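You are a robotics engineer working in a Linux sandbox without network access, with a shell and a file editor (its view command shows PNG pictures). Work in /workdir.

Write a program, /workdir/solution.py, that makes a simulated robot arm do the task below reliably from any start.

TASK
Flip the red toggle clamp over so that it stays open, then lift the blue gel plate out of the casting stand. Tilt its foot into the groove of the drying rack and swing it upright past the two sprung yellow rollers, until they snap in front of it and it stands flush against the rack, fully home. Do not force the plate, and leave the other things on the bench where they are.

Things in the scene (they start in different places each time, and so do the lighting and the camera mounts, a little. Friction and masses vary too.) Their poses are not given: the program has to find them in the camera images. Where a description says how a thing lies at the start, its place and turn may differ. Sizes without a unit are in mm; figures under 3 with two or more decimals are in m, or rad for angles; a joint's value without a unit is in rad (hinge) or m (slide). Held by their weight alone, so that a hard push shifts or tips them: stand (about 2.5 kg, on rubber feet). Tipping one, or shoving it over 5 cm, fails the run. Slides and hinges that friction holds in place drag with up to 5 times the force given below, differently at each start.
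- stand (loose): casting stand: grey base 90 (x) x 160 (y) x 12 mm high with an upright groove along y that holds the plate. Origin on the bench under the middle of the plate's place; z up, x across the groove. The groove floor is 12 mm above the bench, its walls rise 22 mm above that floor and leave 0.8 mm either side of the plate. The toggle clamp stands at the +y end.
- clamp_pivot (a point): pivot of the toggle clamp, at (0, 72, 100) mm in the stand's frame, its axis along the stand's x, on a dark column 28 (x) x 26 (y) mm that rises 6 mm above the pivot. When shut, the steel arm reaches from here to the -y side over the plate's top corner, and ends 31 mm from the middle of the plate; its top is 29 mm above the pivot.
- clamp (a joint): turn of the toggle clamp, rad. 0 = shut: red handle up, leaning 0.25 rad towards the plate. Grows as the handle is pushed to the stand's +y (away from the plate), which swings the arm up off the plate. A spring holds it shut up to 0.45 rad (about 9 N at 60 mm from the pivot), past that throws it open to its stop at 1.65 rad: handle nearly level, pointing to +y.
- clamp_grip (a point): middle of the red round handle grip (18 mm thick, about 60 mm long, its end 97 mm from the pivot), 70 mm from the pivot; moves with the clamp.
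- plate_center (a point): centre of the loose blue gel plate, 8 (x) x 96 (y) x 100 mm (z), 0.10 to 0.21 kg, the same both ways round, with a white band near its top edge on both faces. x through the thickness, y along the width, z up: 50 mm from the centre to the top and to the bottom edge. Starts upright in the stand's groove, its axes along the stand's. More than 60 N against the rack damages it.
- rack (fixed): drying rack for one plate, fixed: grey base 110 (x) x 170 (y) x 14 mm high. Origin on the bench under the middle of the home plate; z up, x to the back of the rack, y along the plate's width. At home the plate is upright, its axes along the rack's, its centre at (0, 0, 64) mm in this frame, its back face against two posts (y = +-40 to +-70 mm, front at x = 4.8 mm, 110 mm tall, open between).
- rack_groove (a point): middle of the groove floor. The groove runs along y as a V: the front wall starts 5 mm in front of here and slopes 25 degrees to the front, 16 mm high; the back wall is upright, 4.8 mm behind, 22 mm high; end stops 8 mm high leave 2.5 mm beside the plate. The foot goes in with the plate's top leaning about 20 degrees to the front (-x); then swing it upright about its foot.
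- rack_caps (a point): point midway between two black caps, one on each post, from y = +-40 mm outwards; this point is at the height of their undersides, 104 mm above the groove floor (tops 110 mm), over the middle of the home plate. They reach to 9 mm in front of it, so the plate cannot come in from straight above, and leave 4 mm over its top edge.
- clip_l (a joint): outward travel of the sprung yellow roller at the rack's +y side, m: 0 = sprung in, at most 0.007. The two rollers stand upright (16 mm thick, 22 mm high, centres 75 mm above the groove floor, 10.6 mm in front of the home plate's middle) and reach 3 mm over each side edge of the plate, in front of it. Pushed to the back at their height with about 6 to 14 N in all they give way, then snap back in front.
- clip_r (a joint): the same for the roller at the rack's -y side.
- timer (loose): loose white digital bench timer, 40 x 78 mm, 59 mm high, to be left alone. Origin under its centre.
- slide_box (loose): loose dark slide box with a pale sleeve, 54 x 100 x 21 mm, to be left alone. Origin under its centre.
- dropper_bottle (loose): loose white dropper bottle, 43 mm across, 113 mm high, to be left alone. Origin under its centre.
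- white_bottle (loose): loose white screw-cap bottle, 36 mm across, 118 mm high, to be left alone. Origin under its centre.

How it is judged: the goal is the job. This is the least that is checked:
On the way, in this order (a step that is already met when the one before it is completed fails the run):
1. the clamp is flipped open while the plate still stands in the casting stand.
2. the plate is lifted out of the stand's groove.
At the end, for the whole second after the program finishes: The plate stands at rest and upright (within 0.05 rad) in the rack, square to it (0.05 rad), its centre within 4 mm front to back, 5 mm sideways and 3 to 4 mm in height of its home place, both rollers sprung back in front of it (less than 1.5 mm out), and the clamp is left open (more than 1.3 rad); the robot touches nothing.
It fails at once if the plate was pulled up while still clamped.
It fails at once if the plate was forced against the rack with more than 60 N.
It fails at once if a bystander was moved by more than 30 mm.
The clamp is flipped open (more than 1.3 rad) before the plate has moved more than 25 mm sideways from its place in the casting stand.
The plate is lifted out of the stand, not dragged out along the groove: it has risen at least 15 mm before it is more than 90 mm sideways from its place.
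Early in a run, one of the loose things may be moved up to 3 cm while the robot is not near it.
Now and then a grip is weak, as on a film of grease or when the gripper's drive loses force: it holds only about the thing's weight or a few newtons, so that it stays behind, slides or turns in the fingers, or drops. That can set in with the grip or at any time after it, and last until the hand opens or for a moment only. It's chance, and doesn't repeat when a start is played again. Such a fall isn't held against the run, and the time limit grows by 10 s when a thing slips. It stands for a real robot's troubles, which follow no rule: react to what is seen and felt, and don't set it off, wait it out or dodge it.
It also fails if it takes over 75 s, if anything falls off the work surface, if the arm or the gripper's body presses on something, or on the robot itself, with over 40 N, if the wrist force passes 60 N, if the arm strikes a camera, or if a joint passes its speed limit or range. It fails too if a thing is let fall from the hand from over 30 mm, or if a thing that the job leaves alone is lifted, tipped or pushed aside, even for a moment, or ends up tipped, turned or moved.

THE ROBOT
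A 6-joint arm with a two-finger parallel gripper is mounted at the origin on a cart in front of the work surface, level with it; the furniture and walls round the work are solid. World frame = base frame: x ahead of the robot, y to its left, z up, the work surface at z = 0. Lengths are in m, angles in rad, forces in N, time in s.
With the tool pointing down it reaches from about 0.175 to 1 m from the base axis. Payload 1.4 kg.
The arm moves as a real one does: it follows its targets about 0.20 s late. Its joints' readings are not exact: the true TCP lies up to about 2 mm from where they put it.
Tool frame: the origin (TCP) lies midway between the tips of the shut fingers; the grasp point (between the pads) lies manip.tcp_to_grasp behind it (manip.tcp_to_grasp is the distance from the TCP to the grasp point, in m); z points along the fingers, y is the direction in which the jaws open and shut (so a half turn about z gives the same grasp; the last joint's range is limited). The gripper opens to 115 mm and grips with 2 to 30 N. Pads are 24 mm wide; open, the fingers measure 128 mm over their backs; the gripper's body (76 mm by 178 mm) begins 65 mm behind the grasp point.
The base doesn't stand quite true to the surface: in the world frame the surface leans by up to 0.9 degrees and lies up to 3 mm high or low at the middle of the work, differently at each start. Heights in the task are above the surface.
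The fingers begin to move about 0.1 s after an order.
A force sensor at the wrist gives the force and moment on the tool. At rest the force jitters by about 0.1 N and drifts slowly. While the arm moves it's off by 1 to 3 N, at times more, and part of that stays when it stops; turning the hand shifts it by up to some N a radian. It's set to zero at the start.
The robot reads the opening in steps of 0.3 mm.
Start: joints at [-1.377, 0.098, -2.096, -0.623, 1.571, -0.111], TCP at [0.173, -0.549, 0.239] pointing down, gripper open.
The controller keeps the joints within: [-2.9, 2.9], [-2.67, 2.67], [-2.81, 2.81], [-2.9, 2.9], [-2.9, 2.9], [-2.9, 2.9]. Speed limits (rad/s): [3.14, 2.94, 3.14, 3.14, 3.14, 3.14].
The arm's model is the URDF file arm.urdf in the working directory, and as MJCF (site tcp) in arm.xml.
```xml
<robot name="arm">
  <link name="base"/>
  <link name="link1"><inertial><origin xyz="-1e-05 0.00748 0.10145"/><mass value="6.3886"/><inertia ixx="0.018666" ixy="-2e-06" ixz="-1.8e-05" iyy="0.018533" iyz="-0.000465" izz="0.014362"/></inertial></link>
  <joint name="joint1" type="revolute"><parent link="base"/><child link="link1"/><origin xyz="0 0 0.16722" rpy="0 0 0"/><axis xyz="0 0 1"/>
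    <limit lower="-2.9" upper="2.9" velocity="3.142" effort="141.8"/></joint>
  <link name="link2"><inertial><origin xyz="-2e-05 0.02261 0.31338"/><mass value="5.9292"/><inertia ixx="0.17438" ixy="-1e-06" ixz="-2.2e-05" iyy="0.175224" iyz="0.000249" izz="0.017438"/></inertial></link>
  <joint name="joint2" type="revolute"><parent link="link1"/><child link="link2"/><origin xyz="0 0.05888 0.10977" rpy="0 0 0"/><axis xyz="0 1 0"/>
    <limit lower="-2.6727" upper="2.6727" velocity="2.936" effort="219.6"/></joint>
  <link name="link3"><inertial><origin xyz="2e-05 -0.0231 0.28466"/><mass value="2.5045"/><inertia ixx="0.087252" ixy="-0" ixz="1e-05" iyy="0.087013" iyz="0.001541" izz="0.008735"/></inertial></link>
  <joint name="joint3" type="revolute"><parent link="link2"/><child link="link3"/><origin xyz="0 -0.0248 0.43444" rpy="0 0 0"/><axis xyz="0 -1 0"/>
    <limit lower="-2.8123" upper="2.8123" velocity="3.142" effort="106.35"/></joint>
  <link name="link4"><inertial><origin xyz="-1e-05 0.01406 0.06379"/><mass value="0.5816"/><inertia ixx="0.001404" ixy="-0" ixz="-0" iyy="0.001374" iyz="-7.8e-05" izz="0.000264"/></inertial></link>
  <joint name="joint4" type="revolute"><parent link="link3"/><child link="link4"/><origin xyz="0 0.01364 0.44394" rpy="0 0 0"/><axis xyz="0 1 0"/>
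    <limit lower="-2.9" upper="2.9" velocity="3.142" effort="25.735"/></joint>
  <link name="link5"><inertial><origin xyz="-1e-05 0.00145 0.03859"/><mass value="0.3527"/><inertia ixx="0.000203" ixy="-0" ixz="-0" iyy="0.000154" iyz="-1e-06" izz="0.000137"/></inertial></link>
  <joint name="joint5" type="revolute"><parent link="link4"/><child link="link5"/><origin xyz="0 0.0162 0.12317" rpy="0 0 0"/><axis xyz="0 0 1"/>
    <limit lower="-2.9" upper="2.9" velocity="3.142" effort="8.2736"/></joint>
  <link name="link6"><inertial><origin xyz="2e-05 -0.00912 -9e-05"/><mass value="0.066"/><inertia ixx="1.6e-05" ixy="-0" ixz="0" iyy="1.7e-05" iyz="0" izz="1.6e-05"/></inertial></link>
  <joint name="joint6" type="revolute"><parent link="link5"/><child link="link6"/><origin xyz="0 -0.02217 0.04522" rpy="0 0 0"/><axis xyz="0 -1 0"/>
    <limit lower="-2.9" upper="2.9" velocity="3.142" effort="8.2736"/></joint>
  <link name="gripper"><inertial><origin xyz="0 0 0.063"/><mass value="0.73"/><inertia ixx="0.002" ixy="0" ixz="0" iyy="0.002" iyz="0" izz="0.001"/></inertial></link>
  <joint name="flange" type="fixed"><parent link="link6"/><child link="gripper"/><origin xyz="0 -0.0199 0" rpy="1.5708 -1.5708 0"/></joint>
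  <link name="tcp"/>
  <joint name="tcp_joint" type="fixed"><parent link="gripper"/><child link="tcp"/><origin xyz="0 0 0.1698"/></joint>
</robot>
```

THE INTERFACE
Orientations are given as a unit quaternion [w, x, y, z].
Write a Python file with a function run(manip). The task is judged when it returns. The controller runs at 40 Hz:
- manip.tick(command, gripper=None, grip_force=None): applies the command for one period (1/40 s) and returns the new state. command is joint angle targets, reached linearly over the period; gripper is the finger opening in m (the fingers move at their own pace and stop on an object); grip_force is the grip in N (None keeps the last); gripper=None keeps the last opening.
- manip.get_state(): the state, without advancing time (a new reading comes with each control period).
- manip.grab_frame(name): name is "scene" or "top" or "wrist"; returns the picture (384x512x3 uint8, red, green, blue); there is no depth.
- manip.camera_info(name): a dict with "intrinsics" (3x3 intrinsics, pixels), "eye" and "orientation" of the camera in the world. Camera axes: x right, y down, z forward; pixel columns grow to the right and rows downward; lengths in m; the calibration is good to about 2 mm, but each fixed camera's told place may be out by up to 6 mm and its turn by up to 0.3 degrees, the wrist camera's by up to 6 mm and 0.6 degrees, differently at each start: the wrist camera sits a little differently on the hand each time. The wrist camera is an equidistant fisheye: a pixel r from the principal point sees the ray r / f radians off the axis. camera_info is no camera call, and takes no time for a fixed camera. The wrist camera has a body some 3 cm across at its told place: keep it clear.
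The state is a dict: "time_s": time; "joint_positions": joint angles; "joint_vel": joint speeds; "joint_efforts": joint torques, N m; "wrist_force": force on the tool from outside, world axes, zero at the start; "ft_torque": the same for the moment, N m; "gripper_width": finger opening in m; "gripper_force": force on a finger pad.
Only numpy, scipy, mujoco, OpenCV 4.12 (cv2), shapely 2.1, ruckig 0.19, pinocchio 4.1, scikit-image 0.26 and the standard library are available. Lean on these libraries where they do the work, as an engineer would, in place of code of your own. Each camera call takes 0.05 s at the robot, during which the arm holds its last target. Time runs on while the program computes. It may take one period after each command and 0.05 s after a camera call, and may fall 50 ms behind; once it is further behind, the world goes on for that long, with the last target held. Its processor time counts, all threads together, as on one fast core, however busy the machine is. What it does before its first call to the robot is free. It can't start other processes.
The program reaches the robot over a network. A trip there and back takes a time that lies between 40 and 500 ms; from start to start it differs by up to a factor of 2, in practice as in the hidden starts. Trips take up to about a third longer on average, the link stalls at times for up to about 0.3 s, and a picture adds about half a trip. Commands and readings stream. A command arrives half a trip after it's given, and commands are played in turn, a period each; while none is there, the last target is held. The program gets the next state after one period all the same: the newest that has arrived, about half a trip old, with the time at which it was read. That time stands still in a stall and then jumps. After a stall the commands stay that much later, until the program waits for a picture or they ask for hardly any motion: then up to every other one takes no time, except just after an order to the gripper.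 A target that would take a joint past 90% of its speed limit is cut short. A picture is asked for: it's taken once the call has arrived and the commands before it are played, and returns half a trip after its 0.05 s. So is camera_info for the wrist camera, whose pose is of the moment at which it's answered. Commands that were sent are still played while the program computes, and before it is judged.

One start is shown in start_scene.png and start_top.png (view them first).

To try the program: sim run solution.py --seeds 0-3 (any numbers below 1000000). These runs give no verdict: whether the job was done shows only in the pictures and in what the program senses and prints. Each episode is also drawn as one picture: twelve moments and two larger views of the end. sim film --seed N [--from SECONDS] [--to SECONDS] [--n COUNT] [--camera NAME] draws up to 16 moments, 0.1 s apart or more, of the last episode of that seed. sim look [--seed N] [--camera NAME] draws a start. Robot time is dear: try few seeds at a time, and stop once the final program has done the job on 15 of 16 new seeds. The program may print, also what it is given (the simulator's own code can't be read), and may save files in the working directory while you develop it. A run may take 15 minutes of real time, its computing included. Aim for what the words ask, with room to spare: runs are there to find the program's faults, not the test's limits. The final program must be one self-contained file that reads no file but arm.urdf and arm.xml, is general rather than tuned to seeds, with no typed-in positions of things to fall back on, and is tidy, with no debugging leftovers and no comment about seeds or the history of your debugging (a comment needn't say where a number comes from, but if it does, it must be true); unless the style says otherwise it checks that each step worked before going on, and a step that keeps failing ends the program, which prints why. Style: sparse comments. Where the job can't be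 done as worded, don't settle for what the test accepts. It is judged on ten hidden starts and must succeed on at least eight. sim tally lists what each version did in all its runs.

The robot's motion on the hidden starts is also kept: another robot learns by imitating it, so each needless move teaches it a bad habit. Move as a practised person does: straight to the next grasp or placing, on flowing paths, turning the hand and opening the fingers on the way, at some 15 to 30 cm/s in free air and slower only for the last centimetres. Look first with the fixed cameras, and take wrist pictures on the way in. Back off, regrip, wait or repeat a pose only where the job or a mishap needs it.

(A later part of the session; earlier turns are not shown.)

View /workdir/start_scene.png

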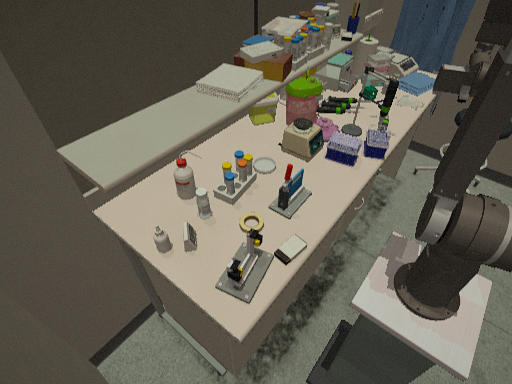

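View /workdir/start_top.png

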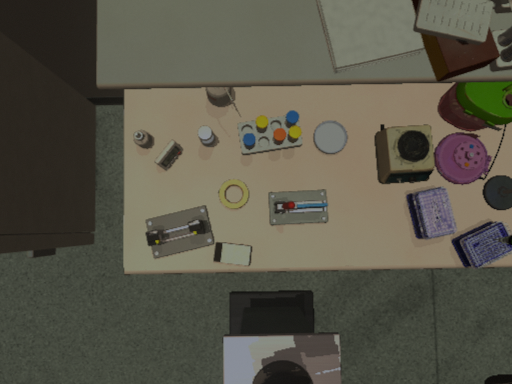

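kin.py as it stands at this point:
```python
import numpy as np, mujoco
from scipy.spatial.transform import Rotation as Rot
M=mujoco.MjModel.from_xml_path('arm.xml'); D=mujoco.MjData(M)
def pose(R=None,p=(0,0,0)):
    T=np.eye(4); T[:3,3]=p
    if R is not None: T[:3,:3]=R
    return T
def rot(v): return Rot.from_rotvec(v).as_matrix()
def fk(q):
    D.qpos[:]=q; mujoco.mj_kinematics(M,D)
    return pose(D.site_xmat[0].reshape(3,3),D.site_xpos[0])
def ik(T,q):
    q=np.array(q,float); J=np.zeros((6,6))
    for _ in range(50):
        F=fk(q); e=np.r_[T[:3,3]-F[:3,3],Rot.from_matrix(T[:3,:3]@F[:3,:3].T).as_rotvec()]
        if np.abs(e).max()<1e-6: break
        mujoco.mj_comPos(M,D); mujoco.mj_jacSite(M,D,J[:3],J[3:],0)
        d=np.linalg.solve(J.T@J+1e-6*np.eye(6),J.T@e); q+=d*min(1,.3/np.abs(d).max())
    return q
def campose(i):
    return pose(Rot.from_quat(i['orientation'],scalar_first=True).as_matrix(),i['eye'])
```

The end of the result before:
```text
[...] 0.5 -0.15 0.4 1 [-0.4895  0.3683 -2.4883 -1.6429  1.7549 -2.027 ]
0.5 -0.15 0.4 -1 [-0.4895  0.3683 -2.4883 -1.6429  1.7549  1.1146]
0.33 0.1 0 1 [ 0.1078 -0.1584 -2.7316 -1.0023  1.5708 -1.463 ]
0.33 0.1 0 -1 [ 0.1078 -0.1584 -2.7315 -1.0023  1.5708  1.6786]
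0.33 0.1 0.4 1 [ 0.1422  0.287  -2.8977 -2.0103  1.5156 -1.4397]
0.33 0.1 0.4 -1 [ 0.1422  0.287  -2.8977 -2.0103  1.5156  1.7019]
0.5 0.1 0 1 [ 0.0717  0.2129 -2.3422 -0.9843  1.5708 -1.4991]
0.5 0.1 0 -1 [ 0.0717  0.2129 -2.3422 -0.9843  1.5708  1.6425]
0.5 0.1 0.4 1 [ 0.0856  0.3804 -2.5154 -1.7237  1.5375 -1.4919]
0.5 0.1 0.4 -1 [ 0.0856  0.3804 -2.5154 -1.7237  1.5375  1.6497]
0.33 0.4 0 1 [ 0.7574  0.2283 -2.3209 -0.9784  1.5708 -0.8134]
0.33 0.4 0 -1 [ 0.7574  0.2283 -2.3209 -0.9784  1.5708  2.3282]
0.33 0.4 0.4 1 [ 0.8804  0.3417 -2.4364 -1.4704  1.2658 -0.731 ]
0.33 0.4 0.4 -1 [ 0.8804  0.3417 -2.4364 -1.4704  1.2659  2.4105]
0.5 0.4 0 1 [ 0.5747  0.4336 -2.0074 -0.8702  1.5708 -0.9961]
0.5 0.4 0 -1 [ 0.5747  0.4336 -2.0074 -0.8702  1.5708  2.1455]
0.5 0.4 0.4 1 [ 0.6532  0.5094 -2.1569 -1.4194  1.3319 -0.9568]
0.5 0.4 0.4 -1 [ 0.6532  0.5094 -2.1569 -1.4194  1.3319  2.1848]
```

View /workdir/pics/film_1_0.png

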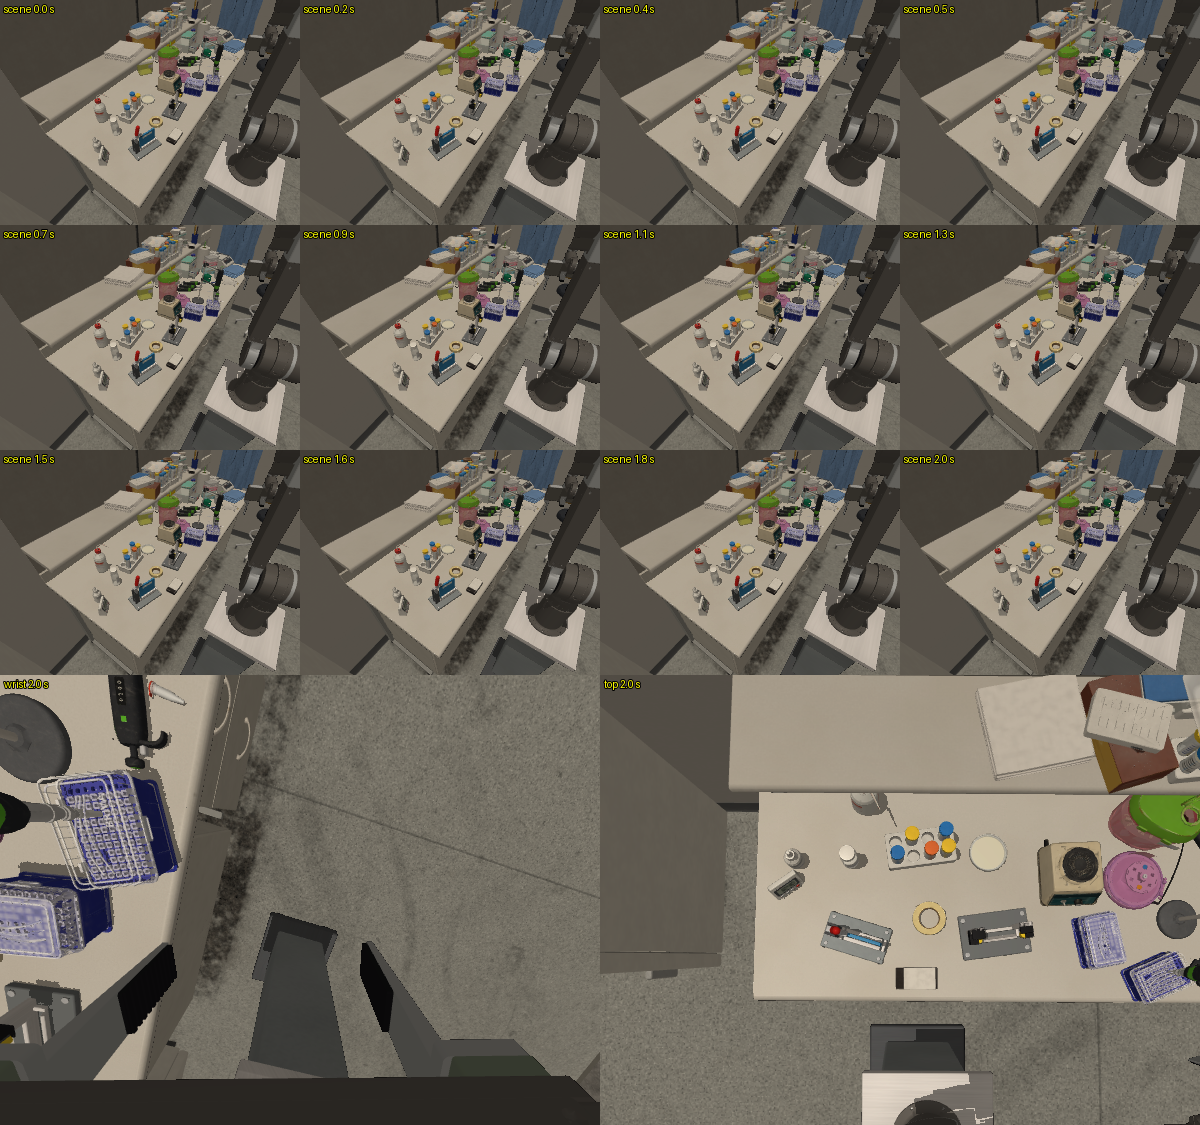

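```bash
cd /workdir; (cat kin.py; cat <<'E'
import pickle, cv2
def run(m):
    out=[]; log=[]
    st={'q':m.get_state()['joint_positions'].copy()}
    info={c:m.camera_info(c) for c in ('top','scene','wrist')}
    X=np.linalg.inv(fk(st['q']))@campose(info['wrist'])
    fixed={c:m.grab_frame(c) for c in ('top','scene')}
    def go(T,dur,g=None):
        q0=st['q']; q1=ik(T,q0); n=int(dur*40)
        for i in range(1,n+1):
            s=i/n; s=s**3*(10-15*s+6*s*s); c=q0+(q1-q0)*s; r=m.tick(c,gripper=g); log.append((c,r))
        for i in range(24): r=m.tick(q1); log.append((q1,r))
        st['q']=q1
    def snap():
        im=m.grab_frame('wrist'); s=m.get_state(); out.append((im,s)); print(np.abs(s['joint_positions']-st['q']).max(),s['gripper_width'],s['wrist_force'])
    def H(x,y,z,yaw=0,tilt=0,roll=0):
        return pose(rot([0,0,yaw])@rot([0,-tilt,0])@rot([roll,0,0])@np.array([[0,-1,0],[-1,0,0],[0,0,-1.]]),[x,y,z])
    snap()
    go(H(.33,-.25,.27),1.6,.008); snap()
    go(H(.48,.17,.21,-.3),2.); snap()
    go(H(.48,.17,.14,-.3),1.,.035); snap()
    go(H(.42,.19,.15,-.3,.5),1.3); snap()
    go(H(.43,.2,.24,-.3,.3),1.); 
    go(H(.42,.2,.15,-1.6,0,.3),1.8); snap()
    go(H(.44,.1,.24,0,0),1.8); snap()
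    go(H(.49,-.17,.21,0.08),1.5); snap()
    go(H(.49,-.17,.15,0.08),1.,.008); snap()
    go(H(.43,-.17,.14,0.08,.4),1.3); snap()
    go(H(.43,-.17,.15,-1.4,0,.3),1.8); snap()
    go(H(.42,-.17,.11,-1.4,0,.7),1.5); snap()
    go(H(.45,-.17,.2,0,0,0),1.8,.02); snap()
    pickle.dump(dict(info=info,X=X,fixed=fixed,out=out,log=log),open('data/survey.pkl','wb'))
E
) > probe1.py; sim run probe1.py --seeds 0; python -c "
import pickle,cv2,numpy as np
d=pickle.load(open('data/survey.pkl','rb')); im=[o[0][...,::-1] for o in d['out'][1:]]
cv2.imwrite('m.png',np.vstack([np.hstack(im[i*3:i*3+3]) for i in range(4)]))"
```

View /workdir/m.png

```text
seed 0: ran (30.74 s)
  peaks (forces smoothed over 0.04 s; joint_speed as a share of its limit): {'wrist_N': 0.63, 'joint_speed': 0.56}
  printed:
    2.976938336307633e-05 0.115236 [-0.04683036 -0.0488902  -0.02397003]
    0.00040015692033135153 0.007857000000000001 [ 1.40085332 -0.48573038 -0.46921432]
    0.00037320708810278935 0.007857000000000001 [ 2.30690766 -1.48065265 -0.14544257]
    0.0002845384560843933 0.03492000000000001 [ 2.3234387  -0.93877808 -0.12009105]
    0.0002125648870147101 0.03492000000000001 [ 2.20973106 -1.26710955  1.06569142]
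    0.6127731206360414 0.03492000000000001 [ 3.21097703 -3.9631178   1.39185131]
    0.00017390970484887358 0.03492000000000001 [ 1.47375253 -0.25332005 -0.16806021]
    0.0005629604867327664 0.03492000000000001 [ 0.95872145 -0.08431378 -0.15774376]
    0.00027285137644053603 0.007857000000000001 [ 0.95716698 -0.0471611   0.07761722]
    0.00022773697660971592 0.007857000000000001 [ 0.97320422 -0.04710914  0.77546789]
    0.0002896316860665493 0.007857000000000001 [ 3.38748715 -5.79801398  1.24253058]
    0.00036695027316657747 0.007857000000000001 [ 2.57676699 -6.34011054  2.52377985]
    0.0009981914810168885 0.020079000000000003 [ 1.33052098 -0.53515487 -0.1056372 ]
seed 0 drawn, picture: /workdir/pics/film_2_0.png
1 run
```

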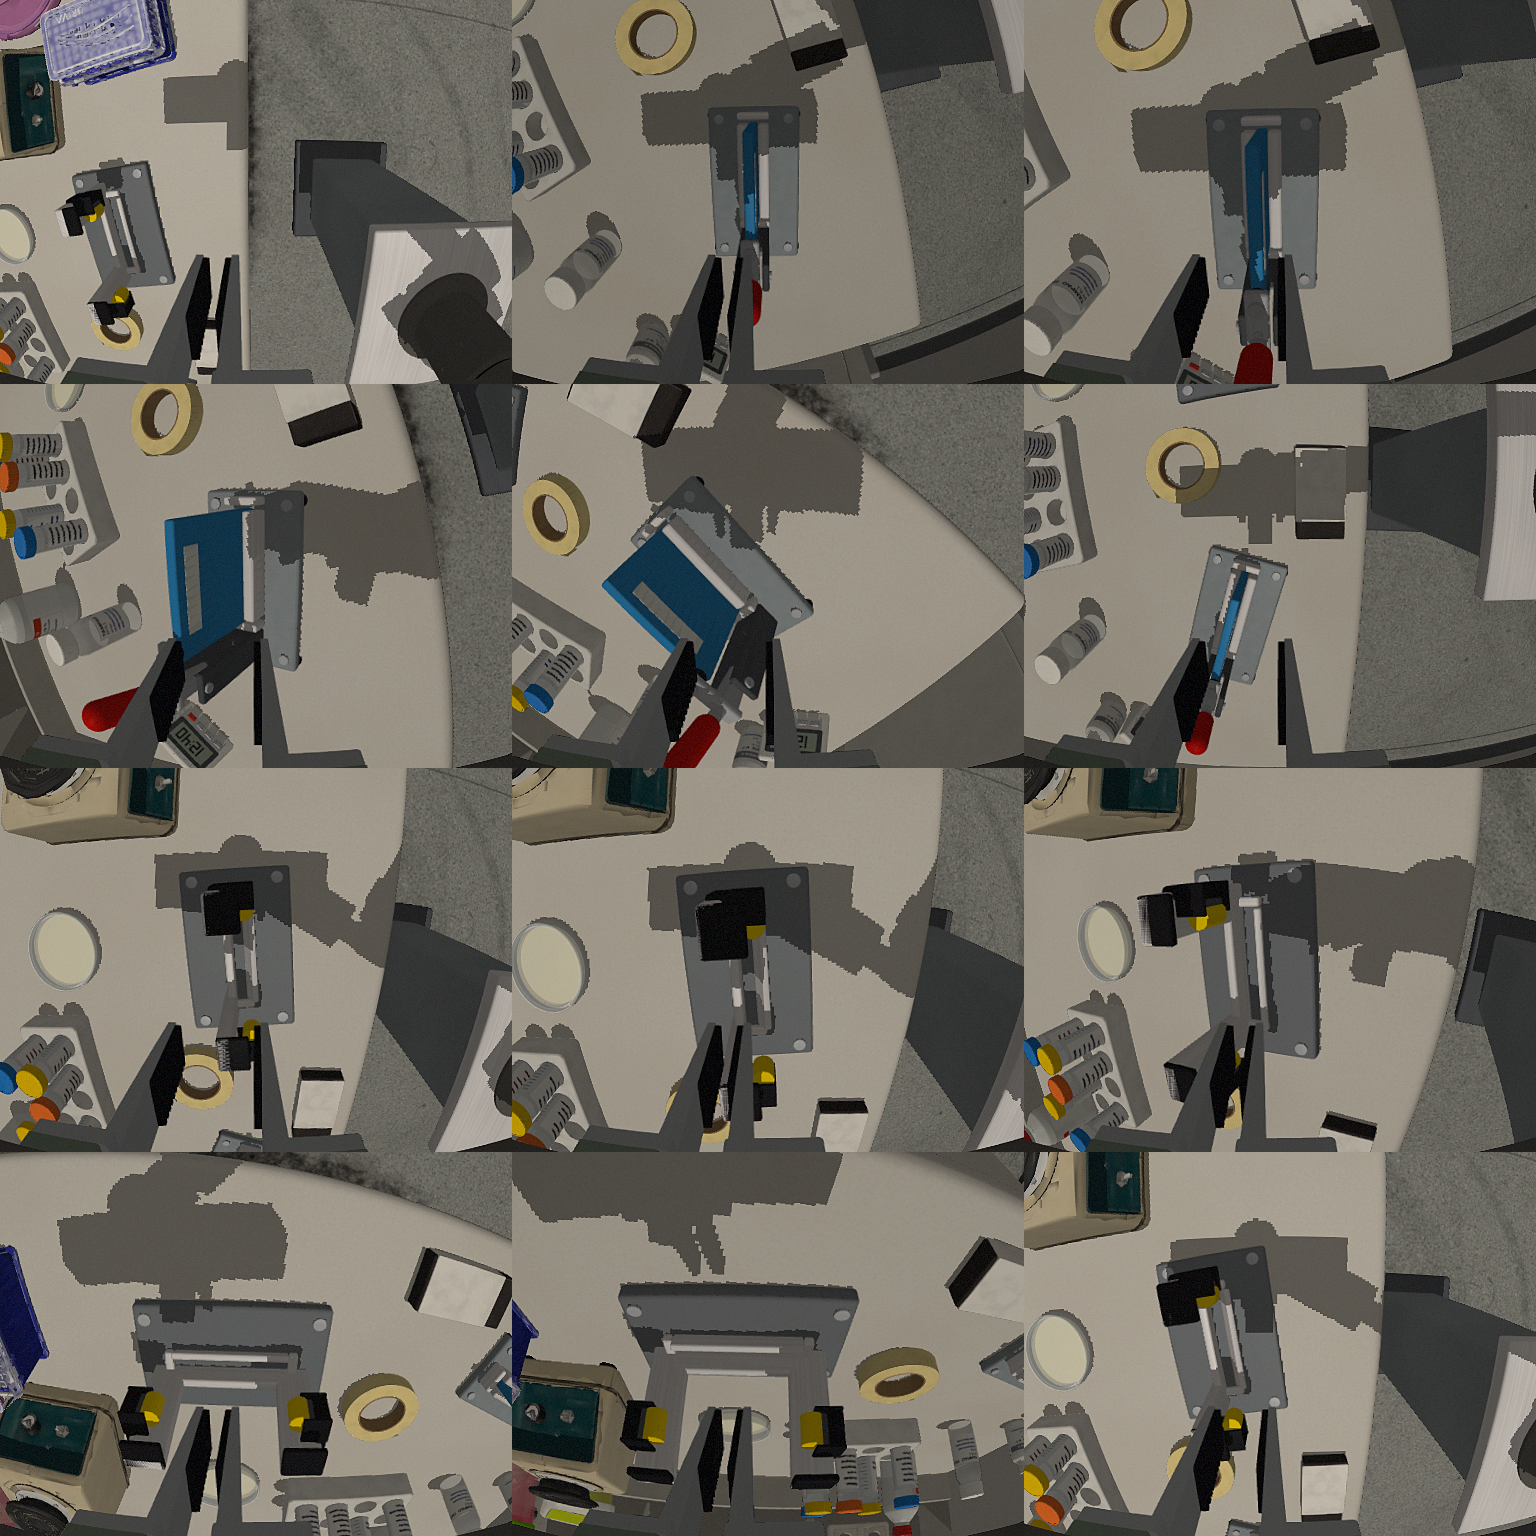

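```bash
cd /workdir; python -c "
import pickle,cv2,numpy as np
d=pickle.load(open('data/survey.pkl','rb')); im=[o[0][...,::-1] for o in d['out']]
def z(i,x,y,w=256,h=256,f=3): return cv2.resize((255*(im[i][y:y+h,x:x+w]/255)**.65).astype(np.uint8),None,fx=f,fy=f,interpolation=cv2.INTER_CUBIC)
cv2.imwrite('z1.png',np.vstack([np.hstack([z(3,110,90),z(4,80,100)]),np.hstack([z(5,70,80),z(2,110,90)])]))
cv2.imwrite('z2.png',np.vstack([np.hstack([z(8,110,90),z(9,80,80)]),np.hstack([z(10,100,128),z(11,100,110)])]))
print(d['X'],d['info']['wrist'])
print(d['out'][5][1]['joint_positions'])
"
```

View /workdir/z1.png

View /workdir/z2.png

```text
[[-7.17646967e-04 -9.53155025e-01 -3.02481377e-01  8.05137885e-02]
 [ 9.99999741e-01 -7.00803687e-04 -1.64215814e-04  2.17442387e-02]
 [-5.54569355e-05 -3.02481417e-01  9.53155281e-01 -1.49600525e-01]
 [ 0.00000000e+00  0.00000000e+00  0.00000000e+00  1.00000000e+00]] {'intrinsics': array([[349.18159742,   0.        , 258.65178033],
       [  0.        , 349.18159742, 200.24093655],
       [  0.        ,   0.        ,   1.        ]]), 'eye': array([ 0.17596744, -0.63181048,  0.38801456]), 'orientation': array([-0.0232117 , -0.14967449,  0.97678752,  0.15147575])}
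[ 0.35782621  0.12581884 -2.57553103 -1.40965343  1.4588051   2.90000193]
```

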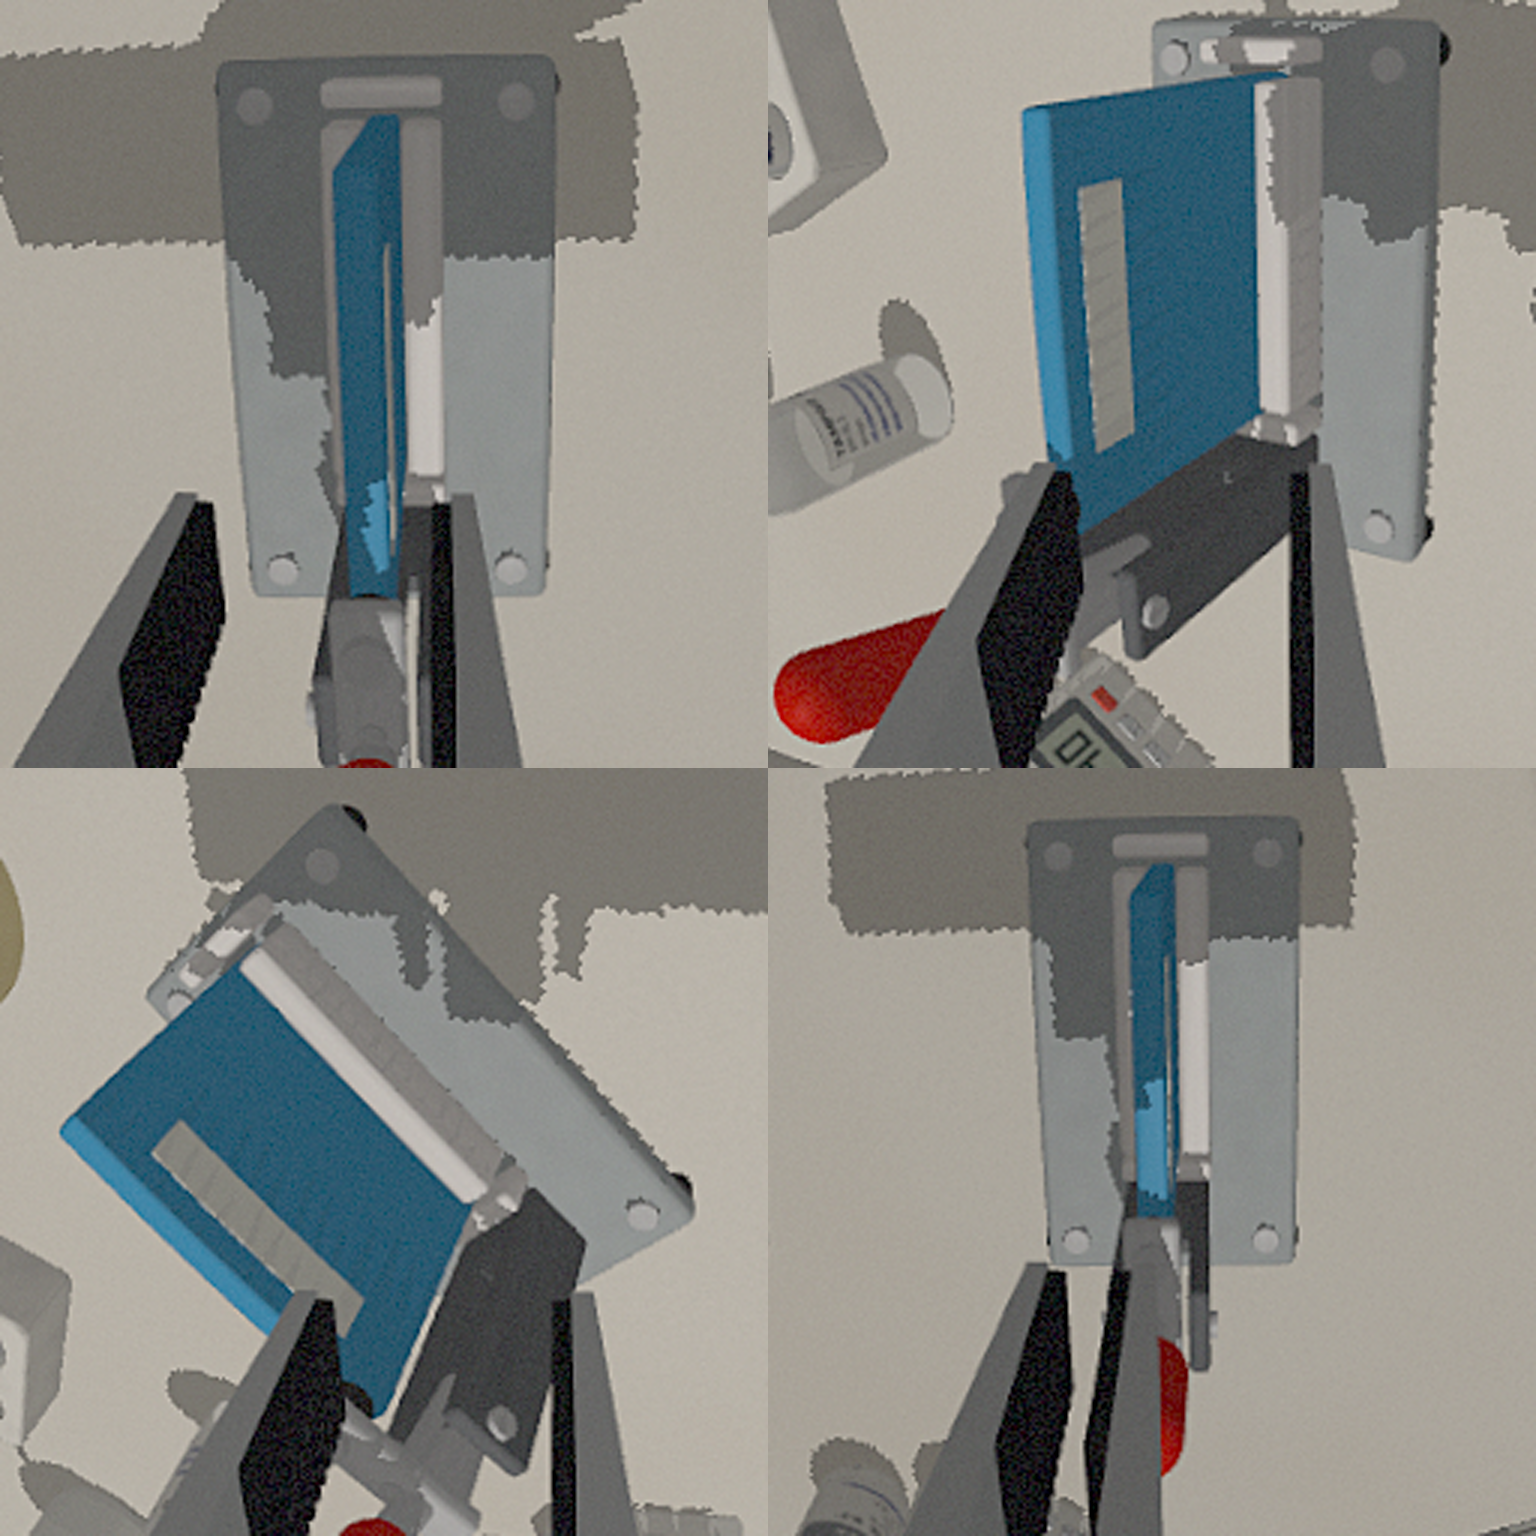

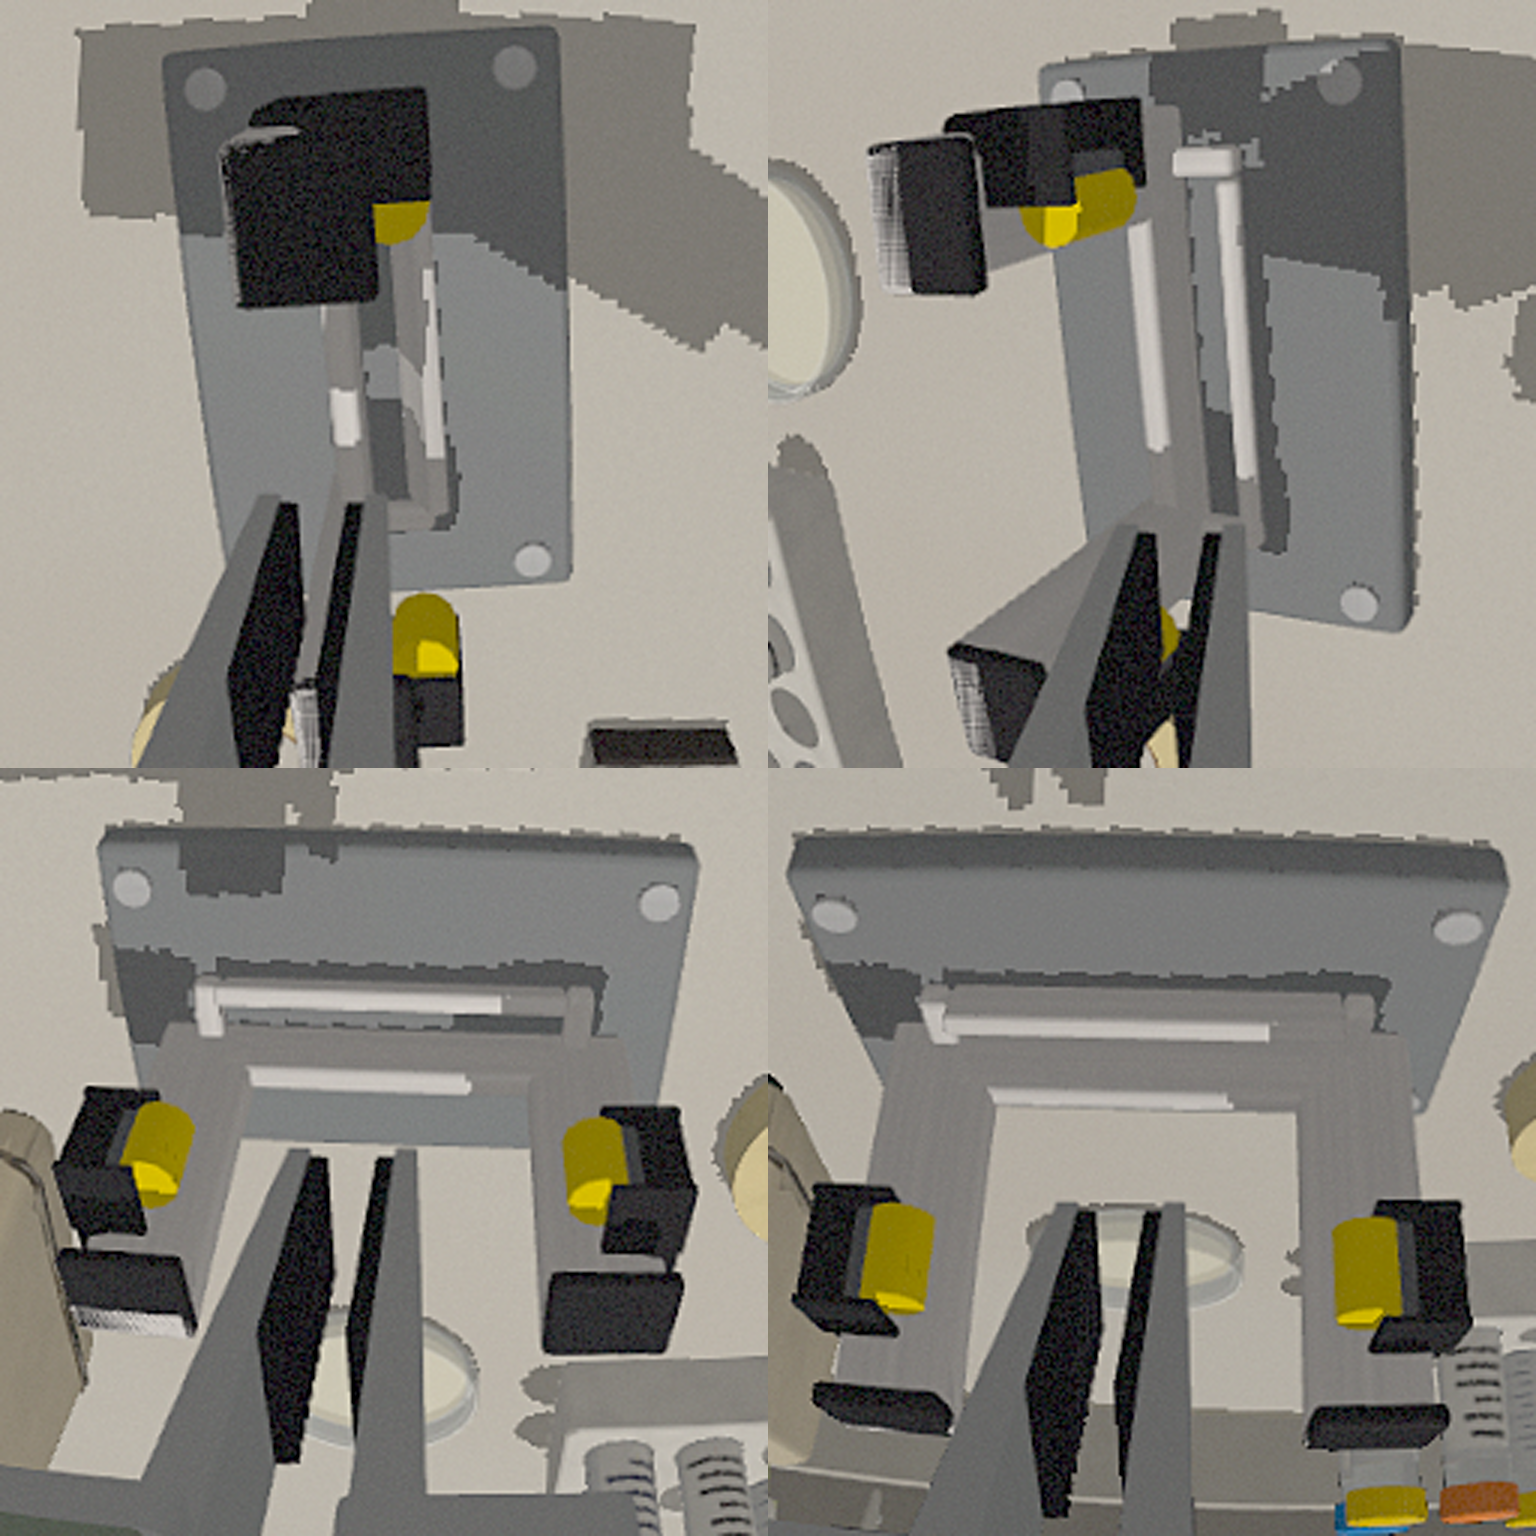

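```bash
cd /workdir; cat > tri.py <<'E'
from kin import *
import pickle
from scipy.optimize import least_squares
np.set_printoptions(precision=1,suppress=True,linewidth=150)
d=pickle.load(open('data/survey.pkl','rb')); K=d['info']['wrist']['intrinsics']
crop={3:(110,90),4:(80,100),5:(70,80),2:(110,90),8:(110,90),9:(80,80),10:(100,128),11:(100,110)}
obs={'s_bm':{3:(254,105),4:(407,58),2:(290,87)},'s_fm':{3:(515,101),4:(620,64),5:(322,98),2:(499,85)},
's_bp':{3:(283,568),2:(308,472)},'s_fp':{3:(511,567),4:(611,527),5:(643,446),2:(498,470)},
'p_bm':{3:(333,172),4:(255,108),5:(60,365)},'p_fm':{4:(280,105),5:(75,345)},
'band_tm':{4:(311,186),5:(151,385)},'band_bm':{4:(352,179),5:(183,352)},'band_bp':{4:(367,433),5:(364,532)},
'r_bm':{8:(205,89),9:(300,92)},'r_fm':{8:(514,66),9:(572,84),10:(131,120),11:(66,147)},'r_fp':{8:(533,560),9:(591,603),10:(659,135),11:(690,159)},
'cap_bo':{8:(222,148),9:(100,145),10:(72,555)},'cap_bi':{8:(237,308),9:(117,292),10:(197,567)},'cap_fi':{8:(378,298),9:(220,294),10:(186,495)},
'hs_top_fi':{9:(309,205),10:(132,398),11:(105,530)},'hs_top_fo':{10:(55,394),11:(25,527),9:(300,105)},'hs_bot_fo':{8:(426,87),9:(372,99),10:(87,319),11:(47,417)},'hs_bot_fi':{10:(158,324),11:(125,420),9:(378,183)},
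'hsP_top_fi':{10:(610,418),11:(610,548)},'hsP_top_fo':{10:(698,420),11:(705,553)},'hsP_bot_fo':{10:(680,340),11:(692,433)},'hsP_bot_fi':{10:(603,339),11:(609,432)},
'capP_bi':{10:(542,585),11:(539,680)},'capP_bo':{10:(668,585),11:(665,678)},
}
names=list(obs)
def ray(i,xy):
    u=(np.array(xy)+.5)/3-.5+crop[i]; a=(u-K[:2,2])/K[0,0]; r=np.hypot(*a); return np.r_[a/r*np.sin(r),np.cos(r)]
H=[fk(o[1]['joint_positions']) for o in d['out']]
def res(x):
    X=d['X']@pose(rot(x[3:6]),x[:3]); r=[x[:3]/.004,x[3:6]/.006]
    for k,n in enumerate(names):
        for i,xy in obs[n].items():
            C=H[i]@X; p=C[:3,:3].T@(x[6+3*k:9+3*k]-C[:3,3]); r.append((p/np.linalg.norm(p)-ray(i,xy))*349*(2 if n[:2] in('s_','r_') else .5))
    return np.concatenate(r)
x0=np.r_[np.zeros(6),np.concatenate([[.48,.17,.05] if n[0] in 'spb' else [.49,-.17,.05] for n in names])]
s=least_squares(res,x0,loss='soft_l1'); print(s.x[:6]*1000,np.std(s.fun)); P=dict(zip(names,s.x[6:].reshape(-1,3)*1000))
for pre,a,b in (('spb','s_fm','s_fp'),('rch','r_fm','r_fp')):
    y=P[b]-P[a]; R=rot([0,0,np.arctan2(-y[0],y[1])]); o=(P[a]+P[b])/2; o[2]=0; print(o,np.arctan2(-y[0],y[1])*1000)
    for n in names:
        if n[0] in pre: print(n,R.T@(P[n]-o))
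X=d['X']@pose(rot(s.x[3:6]),s.x[:3]); np.save('data/X0.npy',X); print(X[:3,3]*1000)
E
python tri.py
python -c "
import pickle,cv2,numpy as np
d=pickle.load(open('data/survey.pkl','rb')); im=[o[0][...,::-1] for o in d['out']]
def z(i,x,y,w=256,h=160,f=5): return cv2.resize((255*(im[i][y:y+h,x:x+w]/255)**.5).astype(np.uint8),None,fx=f,fy=f,interpolation=cv2.INTER_CUBIC)
cv2.imwrite('z1.png',np.vstack([z(6,100,224),z(1,100,224)]))
cv2.imwrite('z2.png',z(0,0,224,512,160,3))"
```

View /workdir/z1.png

View /workdir/z2.png

```text
[-4.2 -5.6 -1.1  0.7 10.8 -0.3] 0.3611924134113411
[444.5 187.    0. ] -286.9205407332905
s_bm [ 68.3 -68.6  16.1]
s_fm [ -0.  -68.3  15.7]
s_bp [69.2 70.1 13.3]
s_fp [-0.  68.3 17.1]
p_bm [ 38.  -65.7 114.2]
p_fm [ 35.6 -66.4 109. ]
band_tm [ 33.4 -48.1 103.1]
band_bm [ 32.9 -47.4  89. ]
band_bp [28.7 11.8 94.7]
[ 446.8 -169.9    0. ] 138.95158440993646
r_bm [ 84.3 -75.3  15.7]
r_fm [ -0.  -74.6  15.3]
r_fp [-0.  74.6 16.5]
cap_bo [ 57.6 -71.2 123.7]
cap_bi [ 58.6 -41.6 122.7]
cap_fi [ 33.6 -41.  120.2]
hs_top_fi [ 23.1 -55.2 102. ]
hs_top_fo [ 23.3 -74.6 102.3]
hs_bot_fo [ 23.4 -74.3  75.3]
hs_bot_fi [ 23.9 -55.3  74.9]
hsP_top_fi [ 23.8  53.4 102.8]
hsP_top_fo [ 22.3  73.5 104.8]
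hsP_bot_fo [23.5 73.8 76.1]
hsP_bot_fi [23.9 54.7 75.6]
capP_bi [ 56.7  40.2 125.3]
capP_bo [ 57.   70.  125.7]
[  86.2   17.6 -148.9]
```

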